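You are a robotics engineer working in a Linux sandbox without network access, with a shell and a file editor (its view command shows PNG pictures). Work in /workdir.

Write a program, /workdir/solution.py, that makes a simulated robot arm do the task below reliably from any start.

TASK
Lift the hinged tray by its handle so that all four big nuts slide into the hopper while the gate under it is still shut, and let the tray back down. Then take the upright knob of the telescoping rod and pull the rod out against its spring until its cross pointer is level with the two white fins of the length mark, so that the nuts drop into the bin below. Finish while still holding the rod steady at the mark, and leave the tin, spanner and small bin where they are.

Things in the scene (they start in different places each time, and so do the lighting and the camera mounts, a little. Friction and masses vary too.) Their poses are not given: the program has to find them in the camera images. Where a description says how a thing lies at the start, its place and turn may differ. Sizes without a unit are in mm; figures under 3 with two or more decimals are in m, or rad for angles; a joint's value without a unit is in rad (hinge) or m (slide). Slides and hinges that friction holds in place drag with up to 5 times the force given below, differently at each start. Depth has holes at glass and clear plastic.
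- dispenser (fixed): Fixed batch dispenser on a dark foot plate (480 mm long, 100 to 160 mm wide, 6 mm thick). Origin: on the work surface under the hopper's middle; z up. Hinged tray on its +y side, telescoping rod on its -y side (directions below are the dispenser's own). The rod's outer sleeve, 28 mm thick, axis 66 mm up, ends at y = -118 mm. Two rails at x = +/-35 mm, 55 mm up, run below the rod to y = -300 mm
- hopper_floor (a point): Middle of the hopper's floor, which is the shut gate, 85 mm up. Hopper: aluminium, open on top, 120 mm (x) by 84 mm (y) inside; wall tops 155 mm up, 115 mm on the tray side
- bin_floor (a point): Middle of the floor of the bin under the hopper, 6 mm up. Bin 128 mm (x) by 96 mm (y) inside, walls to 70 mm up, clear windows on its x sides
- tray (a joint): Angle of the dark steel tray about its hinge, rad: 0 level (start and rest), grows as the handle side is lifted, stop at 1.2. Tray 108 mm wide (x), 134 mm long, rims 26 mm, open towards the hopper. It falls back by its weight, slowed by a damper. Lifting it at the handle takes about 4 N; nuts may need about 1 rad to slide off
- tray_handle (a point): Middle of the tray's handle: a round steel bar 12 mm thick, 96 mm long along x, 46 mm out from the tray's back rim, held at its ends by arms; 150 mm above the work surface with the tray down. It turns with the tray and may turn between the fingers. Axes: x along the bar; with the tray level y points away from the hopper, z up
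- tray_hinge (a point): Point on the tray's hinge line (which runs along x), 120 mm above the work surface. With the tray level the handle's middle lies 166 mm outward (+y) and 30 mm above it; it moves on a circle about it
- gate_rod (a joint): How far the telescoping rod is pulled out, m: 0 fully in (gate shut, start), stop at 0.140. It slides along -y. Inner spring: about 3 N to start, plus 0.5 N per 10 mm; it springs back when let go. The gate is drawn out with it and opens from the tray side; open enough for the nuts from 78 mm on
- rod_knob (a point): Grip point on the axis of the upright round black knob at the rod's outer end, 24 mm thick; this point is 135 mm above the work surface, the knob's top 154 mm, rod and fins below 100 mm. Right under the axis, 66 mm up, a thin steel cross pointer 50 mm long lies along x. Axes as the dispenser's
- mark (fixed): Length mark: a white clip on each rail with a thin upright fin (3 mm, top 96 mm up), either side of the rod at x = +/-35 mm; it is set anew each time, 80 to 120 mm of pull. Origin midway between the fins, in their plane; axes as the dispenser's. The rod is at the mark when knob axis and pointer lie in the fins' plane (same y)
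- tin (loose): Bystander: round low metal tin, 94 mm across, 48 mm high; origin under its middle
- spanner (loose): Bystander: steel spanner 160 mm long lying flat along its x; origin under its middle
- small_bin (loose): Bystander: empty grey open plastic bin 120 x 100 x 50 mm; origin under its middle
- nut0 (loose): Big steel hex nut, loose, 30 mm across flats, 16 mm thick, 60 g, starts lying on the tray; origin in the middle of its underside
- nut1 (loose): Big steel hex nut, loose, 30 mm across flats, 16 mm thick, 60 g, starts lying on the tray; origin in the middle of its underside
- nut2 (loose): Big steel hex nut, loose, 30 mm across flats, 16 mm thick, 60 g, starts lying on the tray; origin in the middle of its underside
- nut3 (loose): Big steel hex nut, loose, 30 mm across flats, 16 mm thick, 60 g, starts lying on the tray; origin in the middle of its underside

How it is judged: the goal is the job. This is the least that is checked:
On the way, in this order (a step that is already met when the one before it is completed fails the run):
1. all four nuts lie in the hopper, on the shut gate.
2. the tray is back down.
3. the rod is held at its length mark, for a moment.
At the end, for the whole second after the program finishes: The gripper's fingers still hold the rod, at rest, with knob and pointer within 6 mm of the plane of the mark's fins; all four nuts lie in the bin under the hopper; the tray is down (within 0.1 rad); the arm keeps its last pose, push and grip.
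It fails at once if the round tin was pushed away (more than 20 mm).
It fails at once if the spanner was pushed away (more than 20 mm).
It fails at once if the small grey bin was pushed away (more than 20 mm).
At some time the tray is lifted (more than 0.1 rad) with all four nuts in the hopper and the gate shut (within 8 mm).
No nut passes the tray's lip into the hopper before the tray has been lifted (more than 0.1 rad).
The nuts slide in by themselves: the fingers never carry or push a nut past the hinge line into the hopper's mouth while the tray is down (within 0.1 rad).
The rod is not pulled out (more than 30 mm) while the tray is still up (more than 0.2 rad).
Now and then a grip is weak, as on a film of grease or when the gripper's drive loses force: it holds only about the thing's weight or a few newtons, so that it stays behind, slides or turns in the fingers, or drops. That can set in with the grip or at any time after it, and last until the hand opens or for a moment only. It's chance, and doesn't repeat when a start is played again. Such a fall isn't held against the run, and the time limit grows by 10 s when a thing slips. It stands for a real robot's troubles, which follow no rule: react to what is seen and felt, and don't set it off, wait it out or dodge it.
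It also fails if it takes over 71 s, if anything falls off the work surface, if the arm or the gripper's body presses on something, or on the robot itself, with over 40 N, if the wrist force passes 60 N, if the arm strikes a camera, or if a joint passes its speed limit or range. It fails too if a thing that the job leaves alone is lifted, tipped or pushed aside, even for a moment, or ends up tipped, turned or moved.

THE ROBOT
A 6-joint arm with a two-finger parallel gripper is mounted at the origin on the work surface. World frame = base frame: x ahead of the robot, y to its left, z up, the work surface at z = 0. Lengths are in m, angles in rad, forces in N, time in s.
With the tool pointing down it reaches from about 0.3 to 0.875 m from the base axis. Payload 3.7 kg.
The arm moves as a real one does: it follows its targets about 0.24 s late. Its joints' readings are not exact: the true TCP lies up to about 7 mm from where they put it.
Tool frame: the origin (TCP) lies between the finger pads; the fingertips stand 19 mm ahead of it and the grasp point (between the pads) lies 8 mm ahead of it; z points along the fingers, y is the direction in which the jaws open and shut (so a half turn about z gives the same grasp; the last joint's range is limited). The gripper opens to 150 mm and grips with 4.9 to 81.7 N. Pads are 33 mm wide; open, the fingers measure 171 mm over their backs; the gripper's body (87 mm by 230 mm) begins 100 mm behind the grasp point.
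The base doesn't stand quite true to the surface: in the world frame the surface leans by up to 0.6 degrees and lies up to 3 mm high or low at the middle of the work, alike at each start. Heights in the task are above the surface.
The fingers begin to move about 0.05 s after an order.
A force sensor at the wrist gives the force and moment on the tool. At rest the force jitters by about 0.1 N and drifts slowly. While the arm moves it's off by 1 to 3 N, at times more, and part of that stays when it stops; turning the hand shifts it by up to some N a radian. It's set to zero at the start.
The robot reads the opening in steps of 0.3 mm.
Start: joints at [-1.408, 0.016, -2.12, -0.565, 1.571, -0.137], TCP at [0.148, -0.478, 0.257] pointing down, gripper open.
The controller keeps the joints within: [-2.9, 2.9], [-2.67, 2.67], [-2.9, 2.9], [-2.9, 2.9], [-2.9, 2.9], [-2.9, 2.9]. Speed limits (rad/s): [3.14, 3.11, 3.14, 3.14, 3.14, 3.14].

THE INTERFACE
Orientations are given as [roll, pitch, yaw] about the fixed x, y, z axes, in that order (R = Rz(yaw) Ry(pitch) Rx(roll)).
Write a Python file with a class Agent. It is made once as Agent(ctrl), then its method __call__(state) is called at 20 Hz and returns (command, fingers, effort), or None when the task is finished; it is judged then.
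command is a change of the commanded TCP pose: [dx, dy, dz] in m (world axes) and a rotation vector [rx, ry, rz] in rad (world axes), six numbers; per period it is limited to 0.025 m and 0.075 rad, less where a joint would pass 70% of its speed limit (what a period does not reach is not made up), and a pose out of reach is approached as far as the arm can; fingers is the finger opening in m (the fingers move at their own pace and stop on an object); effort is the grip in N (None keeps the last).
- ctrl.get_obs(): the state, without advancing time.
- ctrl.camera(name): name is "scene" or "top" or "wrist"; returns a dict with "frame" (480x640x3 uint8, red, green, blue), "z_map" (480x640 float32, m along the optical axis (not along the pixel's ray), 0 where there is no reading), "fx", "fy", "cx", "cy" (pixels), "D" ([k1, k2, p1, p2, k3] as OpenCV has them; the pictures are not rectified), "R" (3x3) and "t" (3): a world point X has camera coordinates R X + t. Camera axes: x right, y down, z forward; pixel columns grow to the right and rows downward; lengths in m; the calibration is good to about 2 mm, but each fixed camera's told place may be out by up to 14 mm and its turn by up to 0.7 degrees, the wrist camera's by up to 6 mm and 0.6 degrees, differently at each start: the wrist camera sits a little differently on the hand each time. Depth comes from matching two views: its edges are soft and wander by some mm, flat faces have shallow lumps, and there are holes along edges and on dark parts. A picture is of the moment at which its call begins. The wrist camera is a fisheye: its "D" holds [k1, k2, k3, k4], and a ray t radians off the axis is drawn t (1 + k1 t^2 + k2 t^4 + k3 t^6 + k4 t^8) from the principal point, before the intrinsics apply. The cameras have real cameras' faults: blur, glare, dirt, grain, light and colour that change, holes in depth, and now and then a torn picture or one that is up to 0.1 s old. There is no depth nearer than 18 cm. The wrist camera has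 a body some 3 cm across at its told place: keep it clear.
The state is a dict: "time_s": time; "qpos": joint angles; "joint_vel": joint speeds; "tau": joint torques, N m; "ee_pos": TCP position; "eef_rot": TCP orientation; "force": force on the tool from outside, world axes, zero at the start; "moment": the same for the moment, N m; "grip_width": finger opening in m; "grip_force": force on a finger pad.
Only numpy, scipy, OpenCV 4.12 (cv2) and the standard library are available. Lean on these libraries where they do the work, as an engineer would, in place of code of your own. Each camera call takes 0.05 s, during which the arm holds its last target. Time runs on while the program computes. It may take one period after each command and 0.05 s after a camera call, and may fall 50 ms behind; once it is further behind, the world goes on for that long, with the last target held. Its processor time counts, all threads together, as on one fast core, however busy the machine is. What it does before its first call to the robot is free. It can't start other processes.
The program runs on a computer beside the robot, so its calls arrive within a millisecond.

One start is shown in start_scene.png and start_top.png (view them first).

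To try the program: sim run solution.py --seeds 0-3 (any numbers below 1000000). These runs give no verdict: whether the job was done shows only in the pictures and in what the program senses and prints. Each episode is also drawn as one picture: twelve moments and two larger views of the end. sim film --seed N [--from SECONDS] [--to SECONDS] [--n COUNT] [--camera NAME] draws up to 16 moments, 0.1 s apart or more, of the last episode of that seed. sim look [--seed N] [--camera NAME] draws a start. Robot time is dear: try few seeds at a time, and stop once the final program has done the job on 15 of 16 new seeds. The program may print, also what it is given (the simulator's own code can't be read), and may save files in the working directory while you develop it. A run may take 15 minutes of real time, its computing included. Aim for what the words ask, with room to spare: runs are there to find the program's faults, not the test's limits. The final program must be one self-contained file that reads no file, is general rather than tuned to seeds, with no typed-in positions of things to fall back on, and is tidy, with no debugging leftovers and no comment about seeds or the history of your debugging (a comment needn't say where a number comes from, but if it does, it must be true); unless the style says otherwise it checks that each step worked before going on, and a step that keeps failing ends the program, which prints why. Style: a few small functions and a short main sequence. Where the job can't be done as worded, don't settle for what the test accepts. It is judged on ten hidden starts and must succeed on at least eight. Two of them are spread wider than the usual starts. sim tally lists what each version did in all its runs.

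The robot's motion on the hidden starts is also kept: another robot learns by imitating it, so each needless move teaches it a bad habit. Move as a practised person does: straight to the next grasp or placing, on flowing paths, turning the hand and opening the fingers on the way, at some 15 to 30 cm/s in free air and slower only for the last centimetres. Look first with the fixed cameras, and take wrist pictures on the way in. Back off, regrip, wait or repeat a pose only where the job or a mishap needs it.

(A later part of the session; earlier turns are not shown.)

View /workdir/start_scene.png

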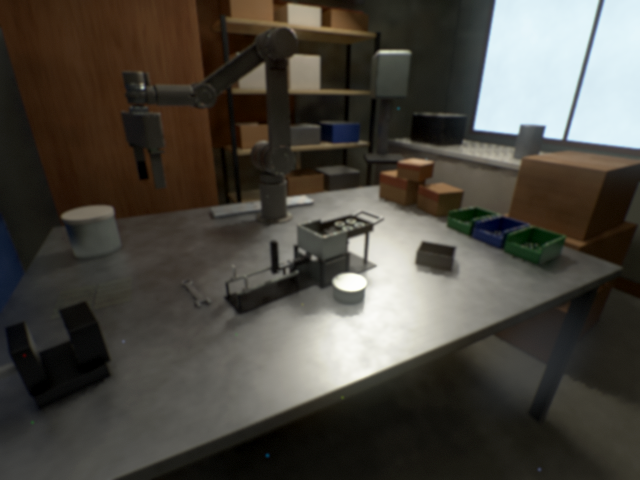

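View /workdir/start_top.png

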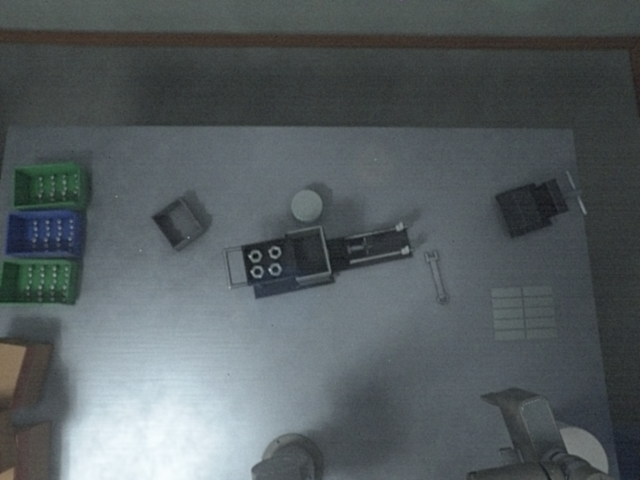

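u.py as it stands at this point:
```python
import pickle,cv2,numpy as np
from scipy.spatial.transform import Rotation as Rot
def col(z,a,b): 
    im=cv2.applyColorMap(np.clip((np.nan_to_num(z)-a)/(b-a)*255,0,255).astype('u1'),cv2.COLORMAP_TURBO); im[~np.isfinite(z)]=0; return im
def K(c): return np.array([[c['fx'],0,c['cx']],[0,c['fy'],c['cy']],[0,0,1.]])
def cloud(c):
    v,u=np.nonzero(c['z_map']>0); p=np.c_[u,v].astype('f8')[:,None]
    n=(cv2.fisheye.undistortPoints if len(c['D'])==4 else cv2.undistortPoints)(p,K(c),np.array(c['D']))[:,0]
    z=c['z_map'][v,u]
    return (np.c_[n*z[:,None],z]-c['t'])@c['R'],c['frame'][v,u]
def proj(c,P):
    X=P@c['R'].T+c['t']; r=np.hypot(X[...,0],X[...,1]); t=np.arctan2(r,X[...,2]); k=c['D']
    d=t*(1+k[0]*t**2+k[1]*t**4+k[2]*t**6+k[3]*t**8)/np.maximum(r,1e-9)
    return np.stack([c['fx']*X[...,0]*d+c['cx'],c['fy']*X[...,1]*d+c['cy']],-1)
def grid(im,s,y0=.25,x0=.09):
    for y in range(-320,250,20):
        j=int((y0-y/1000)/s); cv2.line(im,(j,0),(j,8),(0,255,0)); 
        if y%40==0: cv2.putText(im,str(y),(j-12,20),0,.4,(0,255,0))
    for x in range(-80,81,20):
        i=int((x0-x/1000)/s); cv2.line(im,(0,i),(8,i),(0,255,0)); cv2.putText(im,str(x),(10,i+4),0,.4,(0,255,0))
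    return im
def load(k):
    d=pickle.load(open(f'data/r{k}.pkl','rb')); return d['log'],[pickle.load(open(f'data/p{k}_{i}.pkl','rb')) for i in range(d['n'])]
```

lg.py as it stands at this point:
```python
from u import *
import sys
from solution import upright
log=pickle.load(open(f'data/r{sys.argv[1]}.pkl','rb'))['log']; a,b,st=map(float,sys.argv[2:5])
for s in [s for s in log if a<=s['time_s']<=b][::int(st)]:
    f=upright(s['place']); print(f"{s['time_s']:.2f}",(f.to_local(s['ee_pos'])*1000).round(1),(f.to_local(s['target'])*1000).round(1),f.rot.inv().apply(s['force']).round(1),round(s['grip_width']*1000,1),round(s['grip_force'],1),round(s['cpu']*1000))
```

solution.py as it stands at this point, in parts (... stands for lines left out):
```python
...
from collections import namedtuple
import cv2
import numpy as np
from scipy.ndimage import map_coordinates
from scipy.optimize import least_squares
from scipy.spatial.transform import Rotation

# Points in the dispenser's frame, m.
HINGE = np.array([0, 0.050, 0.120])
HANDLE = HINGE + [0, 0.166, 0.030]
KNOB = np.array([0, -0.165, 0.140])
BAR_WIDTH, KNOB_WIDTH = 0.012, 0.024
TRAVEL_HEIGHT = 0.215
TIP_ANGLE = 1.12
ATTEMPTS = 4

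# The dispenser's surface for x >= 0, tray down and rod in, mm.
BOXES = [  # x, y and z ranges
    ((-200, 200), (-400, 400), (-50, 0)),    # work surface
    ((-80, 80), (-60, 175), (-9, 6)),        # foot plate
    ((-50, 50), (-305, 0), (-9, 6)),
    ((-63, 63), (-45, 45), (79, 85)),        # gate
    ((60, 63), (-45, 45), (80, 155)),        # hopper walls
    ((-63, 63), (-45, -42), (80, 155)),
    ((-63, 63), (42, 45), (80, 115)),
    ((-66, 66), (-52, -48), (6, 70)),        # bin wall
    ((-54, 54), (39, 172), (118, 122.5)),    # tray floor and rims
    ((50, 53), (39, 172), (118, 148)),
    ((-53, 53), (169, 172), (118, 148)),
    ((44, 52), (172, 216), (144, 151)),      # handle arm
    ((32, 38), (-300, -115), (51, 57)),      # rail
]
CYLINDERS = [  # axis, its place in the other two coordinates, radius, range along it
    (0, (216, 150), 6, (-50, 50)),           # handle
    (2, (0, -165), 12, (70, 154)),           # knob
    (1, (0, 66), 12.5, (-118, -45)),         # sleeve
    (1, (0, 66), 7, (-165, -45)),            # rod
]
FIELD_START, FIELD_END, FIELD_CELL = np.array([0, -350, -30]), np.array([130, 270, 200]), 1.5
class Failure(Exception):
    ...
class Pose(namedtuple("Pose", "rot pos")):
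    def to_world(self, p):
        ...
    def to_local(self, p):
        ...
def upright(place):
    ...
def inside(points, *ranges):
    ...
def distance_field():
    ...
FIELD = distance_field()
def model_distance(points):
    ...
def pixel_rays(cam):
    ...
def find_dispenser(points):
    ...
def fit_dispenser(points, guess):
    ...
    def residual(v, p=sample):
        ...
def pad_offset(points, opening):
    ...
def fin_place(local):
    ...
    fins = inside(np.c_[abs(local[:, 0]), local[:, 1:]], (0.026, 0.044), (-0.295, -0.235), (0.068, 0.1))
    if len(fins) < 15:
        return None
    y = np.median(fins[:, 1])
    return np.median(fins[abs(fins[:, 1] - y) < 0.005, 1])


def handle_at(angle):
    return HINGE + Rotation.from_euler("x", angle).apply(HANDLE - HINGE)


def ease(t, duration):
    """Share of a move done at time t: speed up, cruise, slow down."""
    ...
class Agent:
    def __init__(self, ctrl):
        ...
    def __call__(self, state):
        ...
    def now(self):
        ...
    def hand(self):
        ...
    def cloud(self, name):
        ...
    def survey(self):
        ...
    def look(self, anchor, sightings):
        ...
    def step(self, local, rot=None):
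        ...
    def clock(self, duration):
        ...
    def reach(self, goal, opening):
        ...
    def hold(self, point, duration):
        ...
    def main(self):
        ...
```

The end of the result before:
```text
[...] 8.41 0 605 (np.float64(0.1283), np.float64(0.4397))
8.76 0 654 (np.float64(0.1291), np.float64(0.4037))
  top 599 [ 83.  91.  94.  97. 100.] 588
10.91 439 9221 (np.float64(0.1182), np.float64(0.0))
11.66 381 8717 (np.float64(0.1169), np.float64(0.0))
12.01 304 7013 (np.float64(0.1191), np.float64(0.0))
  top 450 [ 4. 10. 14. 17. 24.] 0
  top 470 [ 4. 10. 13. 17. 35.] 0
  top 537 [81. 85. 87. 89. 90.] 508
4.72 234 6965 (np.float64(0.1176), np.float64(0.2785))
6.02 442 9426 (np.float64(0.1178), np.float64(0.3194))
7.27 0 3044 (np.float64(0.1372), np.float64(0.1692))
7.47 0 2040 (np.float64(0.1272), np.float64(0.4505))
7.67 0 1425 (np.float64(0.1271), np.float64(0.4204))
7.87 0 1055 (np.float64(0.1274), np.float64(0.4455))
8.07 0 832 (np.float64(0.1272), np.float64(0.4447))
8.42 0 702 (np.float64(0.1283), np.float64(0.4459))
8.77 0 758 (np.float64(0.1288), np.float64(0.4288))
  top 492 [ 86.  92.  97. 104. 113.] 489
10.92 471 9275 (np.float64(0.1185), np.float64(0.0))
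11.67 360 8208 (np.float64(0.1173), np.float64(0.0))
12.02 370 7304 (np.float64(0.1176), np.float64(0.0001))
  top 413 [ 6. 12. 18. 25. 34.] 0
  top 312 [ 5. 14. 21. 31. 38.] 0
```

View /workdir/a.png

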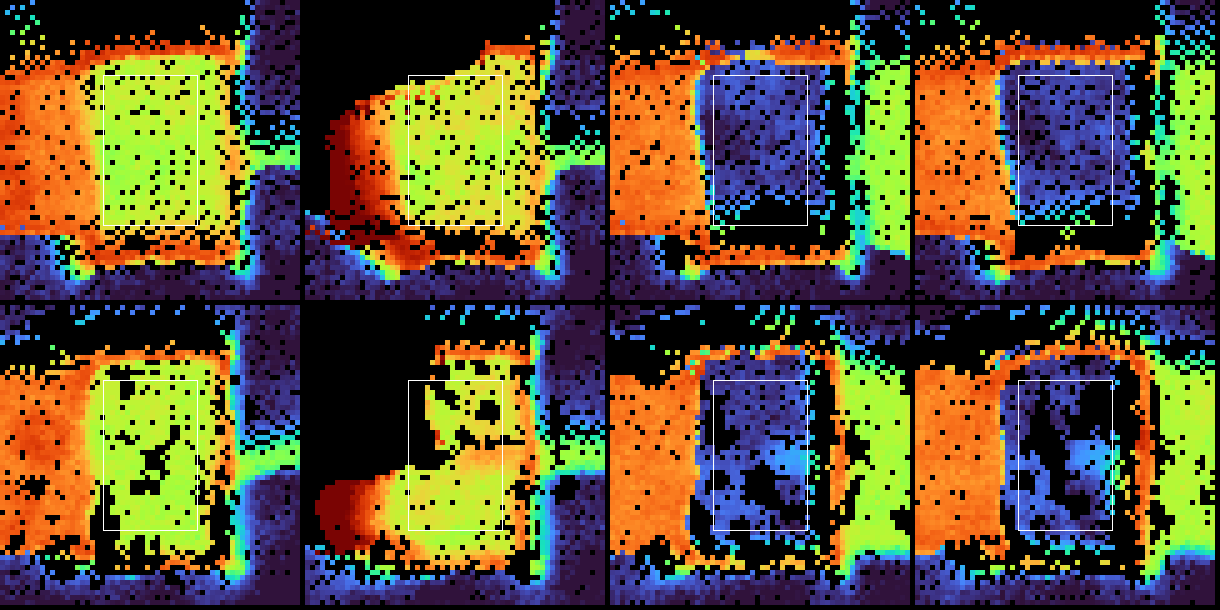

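```bash
cd /workdir; python3 - <<'E'
s=open('solution.py').read()
s=s[:s.index('def handle_at')]
s=s.replace('''BAR_WIDTH, KNOB_WIDTH = 0.012, 0.024
TRAVEL_HEIGHT = 0.215
TIP_ANGLE = 1.12
ATTEMPTS = 4
''','''
TRAVEL_HEIGHT = 0.215
TIP_ANGLE, STEEP_ANGLE = 1.10, 1.17
FAR_PULL_Y = KNOB[1] - 0.130
SPRING_SAG = 0.001       # the rod's spring keeps the hand this far short of its target
MARK_TOLERANCE = 0.0025
GIVE_RATE = 0.0005       # m/s that the hand yields per newton of excess force
FORCE_LIMIT = 40
PERIOD = 0.05
ATTEMPTS = 4

# `load` is the force expected along the dispenser's x, y and z; the hand yields to anything more.
Grasp = namedtuple("Grasp", "point width opening effort load")
HANDLE_GRASP = Grasp(HANDLE, 0.012, 0.042, 16, np.array([2, 5, 5]))
KNOB_GRASP = Grasp(KNOB, 0.024, 0.056, 30, np.array([2, 16, 2]))
''')
s+='''def handle_is_down(local):
    return len(inside(local, (0.022, 0.040), (0.205, 0.227), (0.142, 0.163))) > 40


def tray_is_loaded(local):
    """Whether anything stands out from the level tray's floor."""
    heights = inside(local, (-0.04, 0.04), (0.05, 0.16), (0.11, 0.15))[:, 2]
    if len(heights) < 500:
        raise Failure("the tray's floor cannot be seen")
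    return np.mean(heights > np.percentile(heights, 25) + 0.010) > 0.02


def hopper_is_loaded(local):
    """Whether anything is left at gate height in the hopper, in a cloud from the top camera."""
    surface = np.median(inside(local, (-0.2, 0.2), (-0.2, 0.2), (-0.04, 0.04))[:, 2])
    return len(inside(local - [0, 0, surface], (-0.042, 0.042), (-0.026, 0.026), (0.08, 0.14))) > 30


def handle_at(angle):
    return HINGE + Rotation.from_euler("x", angle).apply(HANDLE - HINGE)


def knob_at(y):
    return np.array([0, y, KNOB[2]])


def ease(t, duration):
    """Share of a move done at time t: speed up, cruise, slow down."""
    ramp = min(0.6, duration / 2)
    t = np.clip(t, 0, duration)
    up, down = min(t, ramp), max(t - duration + ramp, 0)
    return (t - up + (up ** 2 - down ** 2) / (2 * ramp)) / (duration - ramp)


class Agent:
    """Runs `main` as a generator: each yield is one period's command."""

    def __init__(self, ctrl):
        self.ctrl = ctrl
        self.rays = {}
        self.camera_error = np.zeros(3)
        self.fins = []
        self.program = self.main()

    def __call__(self, state):
        self.state = state
        try:
            return next(self.program, None)
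        except Failure as why:
            print(f"Stopped: {why}")
            return None

    def main(self):
        self.survey()
        yield from self.empty_tray()
        yield from self.pull_rod()
        print("Done: tray and hopper are empty and the rod is held at its mark.")

    # The job

    def empty_tray(self):
        angle, dwell, held = TIP_ANGLE, 0.2, False
        for _ in range(ATTEMPTS):
            if not held:
                yield from self.reach(HANDLE_GRASP)
            held = ((held or (yield from self.grip()))
                    and (yield from self.carry(handle_at, 0, angle, 1.9, dwell))
                    and (yield from self.carry(handle_at, angle, 0, 1.8, 0.2)))
            if not held:
                print("Lost the handle.")
                yield from self.release()
            if not tray_is_loaded((yield from self.see_tray_down())):
                yield from self.release()
                return
            if held:
                print("Nuts are still on the tray.")
                angle, dwell = STEEP_ANGLE, 1.0
        raise Failure("the tray could not be emptied")

    def pull_rod(self):
        at_knob = False
        for _ in range(ATTEMPTS):
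            if not at_knob:
                yield from self.reach(KNOB_GRASP)
            if (yield from self.grip()) and (yield from self.pull_to_mark()):
                return
            print("Lost the grip on the knob.")
            at_knob = self.state["grip_width"] > KNOB_GRASP.width / 2
            if at_knob:
                yield from self.carry(knob_at, self.point[1], KNOB[1], 1.2, 0.2, watch=False)
            yield from self.release()
        raise Failure("the rod could not be held at its mark")

    def pull_to_mark(self):
        """Pull until hand and fins are level and the hopper is empty; False if the grip fails."""
        if not self.fins:
            raise Failure("the length mark was not seen")
        mark = np.median(self.fins)
        goal = mark - SPRING_SAG
        for _ in range(ATTEMPTS):
            if not (yield from self.slide(goal)):
                return False
            mark = fin_place(self.frame().to_local(self.cloud("wrist"))) or mark
            error = mark - self.frame().to_local(self.hand().pos)[1]
            if abs(error) > MARK_TOLERANCE:
                goal = max(goal + error, FAR_PULL_Y)
            elif hopper_is_loaded(self.top_frame.to_local(self.cloud("top"))):
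                print("A nut is left in the hopper: opening the gate wider.")
                if not (yield from self.slide(FAR_PULL_Y)):
                    return False
            else:
                yield self.step(self.point)
                return self.holding()
        raise Failure("the rod does not settle at its mark with the hopper empty")

    # Looking

    def survey(self):
        """Find the dispenser, and measure the wrist camera's mounting error on the finger pads."""
        self.target, self.opening = self.hand(), self.state["grip_width"]
        for _ in range(ATTEMPTS):
            self.place = self.estimate = find_dispenser(self.cloud("top"))
            if self.place is not None:
                break
        else:
            raise Failure("the dispenser was not found")
        self.top_frame = self.frame()
        self.hand_turn = Rotation.from_euler("xyz", [np.pi, 0, 0 if np.cos(self.place[3]) > 0 else np.pi])
        offset = pad_offset(self.hand().to_local(self.cloud("wrist")), self.opening)
        if offset is not None:
            self.camera_error = offset

    def look(self, sightings):
        """Refine the dispenser's place so that it is truest at the coming grasp; note the fins."""
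        points = self.cloud("wrist")
        pose = fit_dispenser(points, upright(self.estimate))
        if pose is None:
            return
        yaw, anchor = pose.rot.as_euler("xyz")[2], self.grasp.point
        yaw = np.unwrap([self.place[3], yaw])[1]
        sightings.append([*(pose.to_world(anchor) - Rotation.from_euler("z", yaw).apply(anchor)), yaw])
        self.estimate = np.median(sightings[-3:], axis=0)
        fin = fin_place(pose.to_local(points))
        if fin is not None:
            self.fins.append(fin)

    def see_tray_down(self):
        """Wait until the tray is seen to be down; return that cloud in the dispenser's frame."""
        for _ in self.clock(5):
            local = self.frame().to_local(self.cloud("wrist"))
            if handle_is_down(local):
                return local
            yield self.step(self.point)
        raise Failure("the tray does not come down")

    def cloud(self, name):
        cam = self.ctrl.camera(name)
        if name not in self.rays:
            self.rays[name] = pixel_rays(cam)
        seen = cam["z_map"] > 0
        points = (self.rays[name][seen] * cam["z_map"][seen, None] - cam["t"]) @ cam["R"]
        return points - self.hand().rot.apply(self.camera_error) if name == "wrist" else points

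    # Moving

    def reach(self, grasp):
        """Rise, cross and descend onto a grasp in one blended move, looking on the way."""
        start, rot = self.frame().to_local(self.target.pos), self.frame().rot.inv() * self.target.rot
        goal, turn = grasp.point, (self.hand_turn * rot.inv()).as_rotvec()
        self.grasp, self.give = grasp, np.zeros(3)
        top = max(start[2], TRAVEL_HEIGHT)
        set_off = 0.45 if start[2] < top - 0.02 else 0
        crossing = 0.6 + np.linalg.norm((goal - start)[:2]) / 0.25
        sink_at, sinking = set_off + crossing - 0.4, 0.6 + (top - goal[2]) / 0.15
        sightings, next_look = [], 0
        for t in self.clock(sink_at + sinking):
            share = ease(t - set_off, crossing)
            point = start + (goal - start) * share
            point[2] = start[2] + (top - start[2]) * ease(t, 0.7) + (goal[2] - top) * ease(t - sink_at, sinking)
            if t > set_off + 0.3:
                self.opening = grasp.opening
            if t > sink_at + 0.3 and not sightings:
                raise Failure("the wrist camera does not recognise the dispenser")
            yield self.step(point, Rotation.from_rotvec(turn * share) * rot)
            here = self.frame().to_local(self.hand().pos)
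            if t > next_look and np.linalg.norm(here[:2]) < 0.3 and here[2] > goal[2] + 0.03:
                self.look(sightings)
                next_look = t + (0.33 if sightings else 0.1)
        for _ in self.clock(0.15):
            yield self.step(goal)

    def grip(self):
        """Close the fingers; True if they stop on something of the right width."""
        self.opening, self.force_zero = 0, np.array(self.state["force"])
        for _ in self.clock(1):
            yield self.step(self.point)
            if self.holding() and self.state["grip_force"] > 1:
                return True
        return False

    def release(self):
        self.opening = self.grasp.opening
        for _ in self.clock(1):
            if self.state["grip_width"] > self.grasp.width + 0.008:
                return
            yield self.step(self.point)

    def slide(self, y):
        return (yield from self.carry(knob_at, self.point[1], y, 0.5 + abs(y - self.point[1]) / 0.11, 0.5))

    def carry(self, path, start, end, duration, dwell, watch=True):
        """Move the held part along path(start..end), yielding to binding; False if the grip fails."""
        load = self.grasp.load
        for t in self.clock(duration + dwell):
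            force = self.frame().rot.apply(self.state["force"] - self.force_zero, inverse=True)
            if watch and (not self.holding() or np.linalg.norm(force) > FORCE_LIMIT):
                return False
            self.give += GIVE_RATE * PERIOD * (force - np.clip(force, -load, load))
            yield self.step(path(start + (end - start) * ease(t, duration)))
        return True

    def step(self, point, rot=None):
        """One period's command towards a pose in the dispenser's frame."""
        self.point = point
        self.place = self.place + 0.25 * (self.estimate - self.place)
        shift = self.frame().to_world(point + self.give) - self.target.pos
        turn = (self.frame().rot * (self.hand_turn if rot is None else rot) * self.target.rot.inv()).as_rotvec()
        shift *= min(1, 0.024 / (np.linalg.norm(shift) + 1e-9))
        turn *= min(1, 0.07 / (np.linalg.norm(turn) + 1e-9))
        self.target = Pose(Rotation.from_rotvec(turn) * self.target.rot, self.target.pos + shift)
        return np.r_[shift, turn], self.opening, self.grasp.effort

    def clock(self, duration):
        """The time at the end of each coming period, counted from now, up to `duration`."""
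        start, t = self.ctrl.get_obs()["time_s"], 0
        while t < duration - 1e-6:
            t = self.ctrl.get_obs()["time_s"] - start + PERIOD
            yield t

    def holding(self):
        return abs(self.state["grip_width"] - self.grasp.width) < 0.004

    def hand(self):
        return Pose(Rotation.from_euler("xyz", self.state["eef_rot"]), np.array(self.state["ee_pos"]))

    def frame(self):
        return upright(self.place)
'''
open('solution.py','w').write(s)
E
cat > summ.py <<'E'
from u import *
from solution import *
import sys
rows=[]
for k in map(int,sys.argv[1:]):
    log,rec=load(k); (_,s,w,pl,ce),(_,_,top,_,_),(_,_,sc,_,_)=rec[-3:]
    f=upright(pl); P=cloud(w)[0]-Rot.from_euler('xyz',s['eef_rot']).apply(ce); L=f.to_local(P); h=f.to_local(s['ee_pos'])
    F=np.array([x['force'] for x in log]); t=np.array([x['time_s'] for x in log]); fn=np.linalg.norm(F,axis=1)
    print(k,'T',round(t[-1],1),'place',pl.round(3),'fin-hand',round((fin_place(L)-h[1])*1000,1),'pull',round((-.165-h[1])*1000),'Fmax',fn.max().round(1),'at',t[fn.argmax()].round(1),'w',round(s['grip_width']*1000,1),'ncam',len(rec)-3,'cpu',round(max(x['cpu'] for x in log[1:]),3))
    a=cv2.resize(w['frame'][205:305,250:350,::-1],(300,300),interpolation=cv2.INTER_CUBIC)
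    X=top['R']@f.to_world(np.array([0,.03,.08]))+top['t']; u,v=int(top['fx']*X[0]/X[2]+top['cx']),int(top['fy']*X[1]/X[2]+top['cy'])
    b=cv2.resize(top['frame'][v-45:v+45,u-70:u+30,::-1][:,:],(333,300),interpolation=cv2.INTER_CUBIC)
    b=cv2.resize(top['frame'][v-45:v+45,u-62:u+42,::-1],(340,300),interpolation=cv2.INTER_CUBIC)
    g=lambda x:(255*(x/255.)**.6).astype('u1')
    im=np.hstack([g(a),g(b)]); cv2.putText(im,str(k),(5,20),0,.7,(0,255,0),2); rows.append(im)
while len(rows)%3: rows.append(rows[0]*0)
cv2.imwrite('a.png',np.vstack([np.hstack(rows[i:i+3]) for i in range(0,len(rows),3)]))
E
sed -i 's/^from u import \*/from u import *\nnp.set_printoptions(suppress=True)/' lg.py summ.py
cat solution.py wrap.txt > dev.py; sim run dev.py --seeds 3-6; python3 summ.py 2 3 4 5; python3 lg.py 2 4.8 11 3
```

View /workdir/a.png

```text
seed 3: ran (16.96 s, 0.11 s of it while the program computed)
  peaks (forces smoothed over 0.04 s; joint_speed as a share of its limit): {'wrist_N': 36.04, 'joint_speed': 0.24}
  printed:
    Done: tray and hopper are empty and the rod is held at its mark.
    log 3 end 15.51
seed 4: ran (16.97 s, 0.12 s of it while the program computed)
  peaks (forces smoothed over 0.04 s; joint_speed as a share of its limit): {'wrist_N': 20.6, 'joint_speed': 0.19}
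  printed:
    Done: tray and hopper are empty and the rod is held at its mark.
    log 2 end 15.52
seed 5: ran (17.15 s, 0.15 s of it while the program computed)
  peaks (forces smoothed over 0.04 s; joint_speed as a share of its limit): {'wrist_N': 32.0, 'joint_speed': 0.19}
  printed:
    Done: tray and hopper are empty and the rod is held at its mark.
    log 4 end 15.7
seed 6: ran (16.72 s, 0.12 s of it while the program computed)
  peaks (forces smoothed over 0.04 s; joint_speed as a share of its limit): {'wrist_N': 33.65, 'joint_speed': 0.21}
  printed:
    Done: tray and hopper are empty and the rod is held at its mark.
    log 5 end 15.28
seed 3 drawn, picture: /workdir/pics/film_20_3.png
seed 4 drawn, picture: /workdir/pics/film_20_4.png
seed 5 drawn, picture: /workdir/pics/film_20_5.png
seed 6 drawn, picture: /workdir/pics/film_20_6.png
4 run
2 T 15.5 place [ 0.617 -0.07  -0.006 -0.237] fin-hand -1.3 pull 102 Fmax 22.1 at 9.6 w 23.5 ncam 21 cpu 0.038
3 T 15.5 place [ 0.522  0.021 -0.005  0.061] fin-hand -0.0 pull 102 Fmax 36.7 at 9.6 w 23.5 ncam 21 cpu 0.049
4 T 15.7 place [ 0.614 -0.029 -0.006 -0.125] fin-hand -1.5 pull 102 Fmax 32.9 at 9.8 w 23.5 ncam 21 cpu 0.046
5 T 15.3 place [ 0.613 -0.116 -0.005 -0.065] fin-hand 0.1 pull 94 Fmax 34.8 at 9.4 w 23.5 ncam 21 cpu 0.049
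4.82 [ -0.5 214.9 171.5] [ -0.  216.  151.2] [ 1.6 -0.5  1.2] 42.0 0.0 1
4.97 [ -0.3 215.2 159.5] [  0. 216. 150.] [ 0.2 -0.  -0.5] 42.0 0.0 1
5.12 [ -0.  215.4 153.8] [  0. 216. 150.] [ 1.2 -0.2 -0.6] 42.0 0.0 3
5.27 [  0.3 215.5 152.1] [  0. 216. 150.] [ 1.3 -0.3 -0.1] 31.0 0.0 1
5.42 [  0.5 214.4 151.5] [ -0.2 215.8 151.4] [-7.7 -6.4 12.4] 11.9 15.3 1
5.57 [  0.4 214.4 151.5] [ -0.7 214.3 158. ] [-7.4 -7.7 10. ] 11.9 16.0 0
5.72 [  0.3 214.1 152.9] [ -0.4 211.3 169.2] [10.9 -1.8 -3.9] 11.9 16.0 1
5.87 [  0.2 212.7 159.9] [  0.2 205.6 185.2] [11.1 -0.8 -6.2] 11.9 16.1 1
6.02 [  0.2 209.7 171.4] [  0.7 196.4 204.1] [ 9.6  0.9 -5.2] 11.9 16.0 1
6.17 [  0.1 204.2 187. ] [  1.  184.6 222. ] [ 6.   2.8 -5.7] 11.9 16.0 1
6.32 [  0.  196.  204.6] [  1.1 170.7 238.2] [ 1.9  4.5 -3.3] 11.9 16.0 1
6.47 [ -0.1 185.3 222.2] [  1.1 154.9 252.6] [-1.9  5.5 -1.8] 11.9 16.0 1
6.62 [ -0.  172.  238.6] [  0.9 137.7 264.8] [-3.3  8.   1. ] 11.9 16.0 1
6.77 [ -0.1 156.9 253.1] [  0.6 121.4 273.7] [-6.4  9.2  3.8] 11.9 16.0 1
6.92 [ -0.3 141.2 265.5] [ -0.1 109.5 279. ] [-10.   11.3   9.5] 11.9 15.9 1
7.07 [ -0.2 126.  274.3] [ -0.6 102.1 281.9] [-10.1   6.1   7.1] 11.9 16.0 1
7.22 [ -0.3 113.9 279.7] [ -1.1  99.6 282.8] [-6.3  4.6  5.2] 11.9 16.0 1
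7.37 [ -0.4 106.2 282.6] [ -1.3  99.6 282.8] [-2.3  3.5  3.4] 11.9 16.0 1
7.52 [ -0.5 102.5 283.7] [ -1.4 100.8 282.4] [-1.   3.2  4.1] 11.9 16.0 1
7.67 [ -0.5 101.  284.1] [ -1.4 107.3 280.4] [-0.   3.8  5.3] 11.9 16.0 1
7.82 [ -0.6 101.6 283.9] [ -1.3 118.9 275.8] [5.6 1.3 3.7] 11.9 16.0 1
7.97 [ -0.5 108.5 281.4] [ -1.2 135.3 267.6] [3.4 1.5 5.9] 11.9 16.0 1
8.12 [ -0.3 120.3 276. ] [ -1.2 154.3 254.9] [ 4.6 -0.   4. ] 11.9 16.0 1
8.27 [ -0.  136.7 266.5] [ -0.9 171.6 239.5] [ 6.6 -0.2  3.4] 11.9 16.0 1
8.42 [  0.3 154.3 253.4] [ -0.8 186.6 221.8] [ 4.9 -1.9  0.6] 11.9 16.0 1
8.57 [  0.4 170.8 237.8] [ -0.6 199.1 202.3] [ 5.  -1.4  0. ] 11.9 16.0 1
8.72 [  0.5 185.5 220. ] [ -0.4 208.3 182.5] [5.5 0.  0.7] 11.9 16.0 1
8.87 [  0.6 197.5 200.6] [ -0.2 213.5 166.9] [ 6.  -0.8  0.6] 11.9 16.0 1
9.02 [  0.6 206.  182.2] [  0.1 216.1 156.6] [ 7.5 -1.1 -0.4] 11.9 16.0 1
9.17 [  0.7 211.  167.5] [  0.4 217.  151.8] [ 6.7 -1.5  1. ] 11.9 16.0 1
9.32 [  0.7 213.5 157.7] [  0.7 217.  151.5] [ 7.1 -1.4 -0.7] 11.9 16.0 1
9.47 [  0.9 214.4 153.1] [  0.9 217.  151.5] [-1.3 -5.4 10.6] 11.9 16.0 19
9.67 [  0.3 215.9 151.7] [  0.9 217.  152.1] [ 1.4 -0.2  0.6] 22.6 0.0 1
9.82 [  0.2 216.3 151. ] [  0.9 217.  161.9] [ 1.2 -0.5  0.2] 40.5 0.0 1
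9.97 [ -0.1 216.3 153.4] [  0.9 217.  183.2] [ 0.9 -1.4 -0.5] 42.0 0.0 1
10.12 [  0.5 216.6 166.9] [  0.9 216.5 204.6] [ 0.6 -0.2 -1.2] 42.0 0.0 1
10.32 [  1.5 217.4 195.9] [  0.9 204.  215. ] [ 1.1 -0.  -1. ] 42.0 0.0 1
10.47 [  1.1 212.8 209.6] [  0.8 183.7 215. ] [ 0.9 -0.3 -0.2] 42.0 0.0 0
10.67 [  1.3 193.6 215.1] [  0.7 142.  215. ] [0.7 0.  0.7] 55.4 0.0 1
10.82 [  0.9 168.3 215. ] [  0.6 104.5 215. ] [ 1.  -0.1 -1.5] 56.0 0.0 1
```

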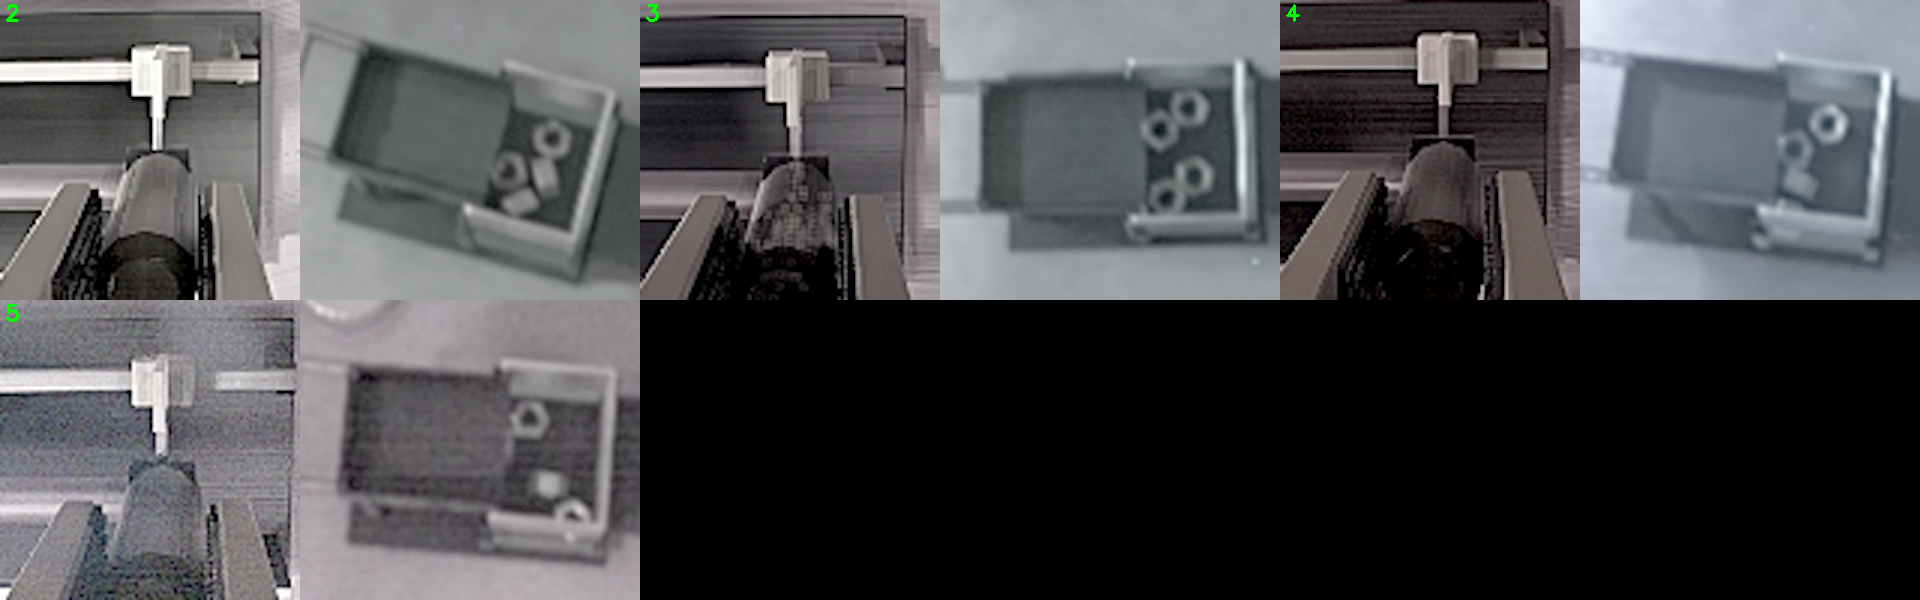

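```bash
cd /workdir; python3 lg.py 3 5.1 9.9 3;python3 lg.py 5 8.9 9.7 1; cat > nuts.py <<'E'
from u import *
from solution import *
import sys
rows=[];g=lambda x:(255*(x/255.)**.6).astype('u1')
for k in map(int,sys.argv[1:]):
    log,rec=load(k); c=[]
    for n,s,w,pl,ce in rec[3:]:
        if n=='wrist' and s['time_s']>8:
            h=upright(pl).to_local(s['ee_pos'])
            if h[2]>.19 and s['grip_width']>.05: c.append((abs(h[1]-.05),w,pl))
    _,w,pl=min(c,key=lambda x:x[0]); u,v=proj(w,upright(pl).to_world(np.array([0,0,.1]))).astype(int)
    a=cv2.resize(w['frame'][v-75:v+75,u-75:u+75,::-1],(300,300),interpolation=cv2.INTER_CUBIC)
    sc=rec[-1][2]; X=sc['R']@upright(rec[-1][3]).to_world(np.array([0,0,.07]))+sc['t']; u,v=int(sc['fx']*X[0]/X[2]+sc['cx']),int(sc['fy']*X[1]/X[2]+sc['cy'])
    b=cv2.resize(sc['frame'][v-45:v+45,u-51:u+51,::-1],(340,300),interpolation=cv2.INTER_CUBIC)
    im=np.hstack([g(a),g(b)]); cv2.putText(im,str(k),(5,20),0,.7,(0,255,0),2); rows.append(im)
while len(rows)%3: rows.append(rows[0]*0)
cv2.imwrite('b.png',np.vstack([np.hstack(rows[i:i+3]) for i in range(0,len(rows),3)]))
E
python3 nuts.py 2 3 4 5; sim film --seed 5 --from 13.6 --to 15.4 --n 9 --camera top
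```

View /workdir/b.png

View /workdir/pics/film_20_5.png

```text
5.11 [  0.  215.7 152.8] [ -0. 216. 150.] [-0.5 -0.6 -0.4] 42.0 0.0 0
5.26 [  0.2 215.8 151.8] [ -0. 216. 150.] [-0.3 -0.2 -0.1] 22.9 0.0 1
5.41 [  0.3 215.  151.5] [ -0.2 215.8 151.4] [-7.2 -4.8  8.4] 11.6 16.0 1
5.56 [  0.3 215.  151.5] [ -0.6 214.5 157.8] [-6.4 -4.6  7.1] 11.6 16.0 1
5.71 [  0.1 214.6 153.4] [ -0.2 211.6 169. ] [ 7.2  0.4 -3.6] 11.6 16.0 0
5.86 [  0.1 213.2 160.3] [  0.2 205.9 184.9] [ 7.6  0.4 -5.3] 11.6 16.0 1
6.01 [  0.1 210.2 171.8] [  0.6 196.6 203.9] [ 4.8  1.8 -5.6] 11.6 16.0 1
6.16 [  0.1 204.7 187.4] [  0.7 184.9 221.8] [ 2.4  3.4 -4. ] 11.6 16.0 1
6.31 [  0.  196.4 205. ] [  0.7 171.1 238. ] [-1.6  8.1 -2.3] 11.6 16.0 1
6.46 [ -0.1 185.7 222.5] [  0.7 155.6 252.4] [-3.9  8.8  1.1] 11.6 16.0 1
6.61 [  0.1 172.5 238.8] [  0.4 138.5 264.7] [-5.4 10.5  5.1] 11.6 16.0 1
6.76 [  0.1 157.7 253.3] [ -0.1 122.6 273.6] [-9.  13.8  8.7] 11.9 16.0 1
6.91 [ -0.  141.9 265.7] [ -0.8 110.9 279.2] [-11.3  13.8  10.4] 11.9 16.0 1
7.06 [  0.  126.2 274.5] [ -1.2 103.7 282.2] [-6.8  8.1  9.2] 11.6 16.0 1
7.21 [ -0.1 114.  280. ] [ -1.3 101.2 283.1] [-1.9  5.6  5.4] 11.6 16.0 0
7.36 [ -0.1 106.8 283. ] [ -1.3 101.2 283.1] [0.  4.1 4.5] 11.6 16.0 1
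7.51 [ -0.2 103.7 284.2] [ -1.3 102.4 282.8] [1.6 3.8 4.4] 11.6 16.0 1
7.66 [ -0.2 102.9 284.5] [ -1.3 108.9 280.6] [1.7 3.9 4.8] 11.6 16.0 1
7.81 [ -0.2 103.7 284.3] [ -1.  120.5 276. ] [ 6.9 -0.3 -0.5] 11.6 16.0 1
7.96 [ -0.2 110.2 281.9] [ -0.9 136.9 267.7] [ 1.7 -0.4  3.1] 11.6 16.0 1
8.11 [ -0.1 122.6 276. ] [ -0.8 155.9 255. ] [ 3.6 -0.9  3.6] 11.6 16.0 1
8.26 [  0.  139.1 266.2] [ -0.6 173.2 239.6] [ 4.2 -0.3  0.8] 11.6 16.0 1
8.41 [  0.1 156.8 253.3] [ -0.4 188.2 222. ] [ 4.2 -2.1  1.3] 11.6 16.0 1
8.56 [  0.1 173.4 237.6] [ -0.1 200.7 202.4] [ 5.1 -1.   0.4] 11.6 16.0 1
8.71 [  0.1 188.  219.7] [  0.  209.9 182.6] [ 3.9 -0.6 -0.2] 11.6 16.0 1
8.86 [  0.2 199.9 200.4] [  0.2 215.1 167. ] [ 4.  -1.4 -0.8] 11.6 16.0 1
9.01 [  0.3 208.1 182. ] [  0.5 217.6 156.7] [ 6.5 -2.9 -1.5] 11.6 16.0 0
9.16 [  0.4 212.7 167.3] [  0.9 218.6 151.9] [ 6.6 -3.9 -1.1] 11.6 16.0 1
9.31 [  0.5 214.9 157.5] [  1.2 218.6 151.6] [ 5.1 -5.9 -1.4] 11.6 16.0 1
9.46 [  1.4 215.2 155.2] [  0.5 218.2 152.8] [-17.  -15.4  28.2] 11.6 16.0 25
9.66 [ -0.1 217.8 152.9] [  0.5 218.2 153.4] [-1.  -0.  -0.2] 22.6 0.0 2
9.81 [ -0.8 218.  152. ] [  0.5 218.2 162.9] [-0.7 -0.1 -0.3] 40.5 0.0 1
8.93 [  0.8 213.2 172.1] [  0.8 220.5 152.9] [ 6.1 -6.  -1.4] 11.9 16.0 1
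8.97 [  0.9 214.4 167.7] [  0.9 220.6 152. ] [ 6.6 -6.6 -1.7] 11.9 16.0 1
9.03 [  0.9 215.4 163.8] [  1.1 220.6 151.7] [ 7.  -6.7 -1. ] 11.9 16.0 0
9.07 [  0.9 216.1 160.6] [  1.2 220.6 151.7] [ 6.6 -7.7 -1.7] 11.9 16.0 1
9.12 [  1.1 216.5 158.2] [  1.  220.4 152.2] [-13.6 -11.6  26.6] 11.9 16.0 1
9.18 [  1.6 216.5 157.4] [  0.6 220.2 152.8] [-17.3 -14.   26.5] 11.9 16.0 0
9.22 [  1.9 216.5 157. ] [  0.3 220.  153.3] [-16.7 -14.8  26.3] 11.9 16.0 1
9.28 [  2.1 216.5 156.6] [  0.3 220.  153.3] [-16.6 -14.9  26.4] 11.9 16.0 18
9.38 [  2.3 216.5 156.4] [  0.3 220.  153.3] [-15.9 -14.8  27.2] 11.9 16.0 1
9.43 [  1.7 218.1 155.6] [  0.3 220.  153.3] [ 0.7 -1.9  1.7] 15.8 0.6 1
9.47 [  0.5 219.9 154. ] [  0.3 220.  153.9] [-1.8  0.7  0. ] 22.6 0.0 1
9.53 [ -0.3 220.3 152.8] [  0.3 220.  155.8] [-1.7 -0.2 -0.6] 31.0 0.0 1
9.57 [ -0.5 220.4 152.5] [  0.3 220.  159. ] [-1.6 -0.3 -0.1] 37.8 0.0 1
9.62 [ -0.5 220.3 152.5] [  0.3 220.  163.4] [-1.3 -0.4  0.3] 40.5 0.0 1
9.68 [ -0.9 220.2 152.4] [  0.3 220.  169. ] [-1.5 -0.3 -0.3] 41.4 0.0 1
picture: /workdir/pics/part_0_5.png
```

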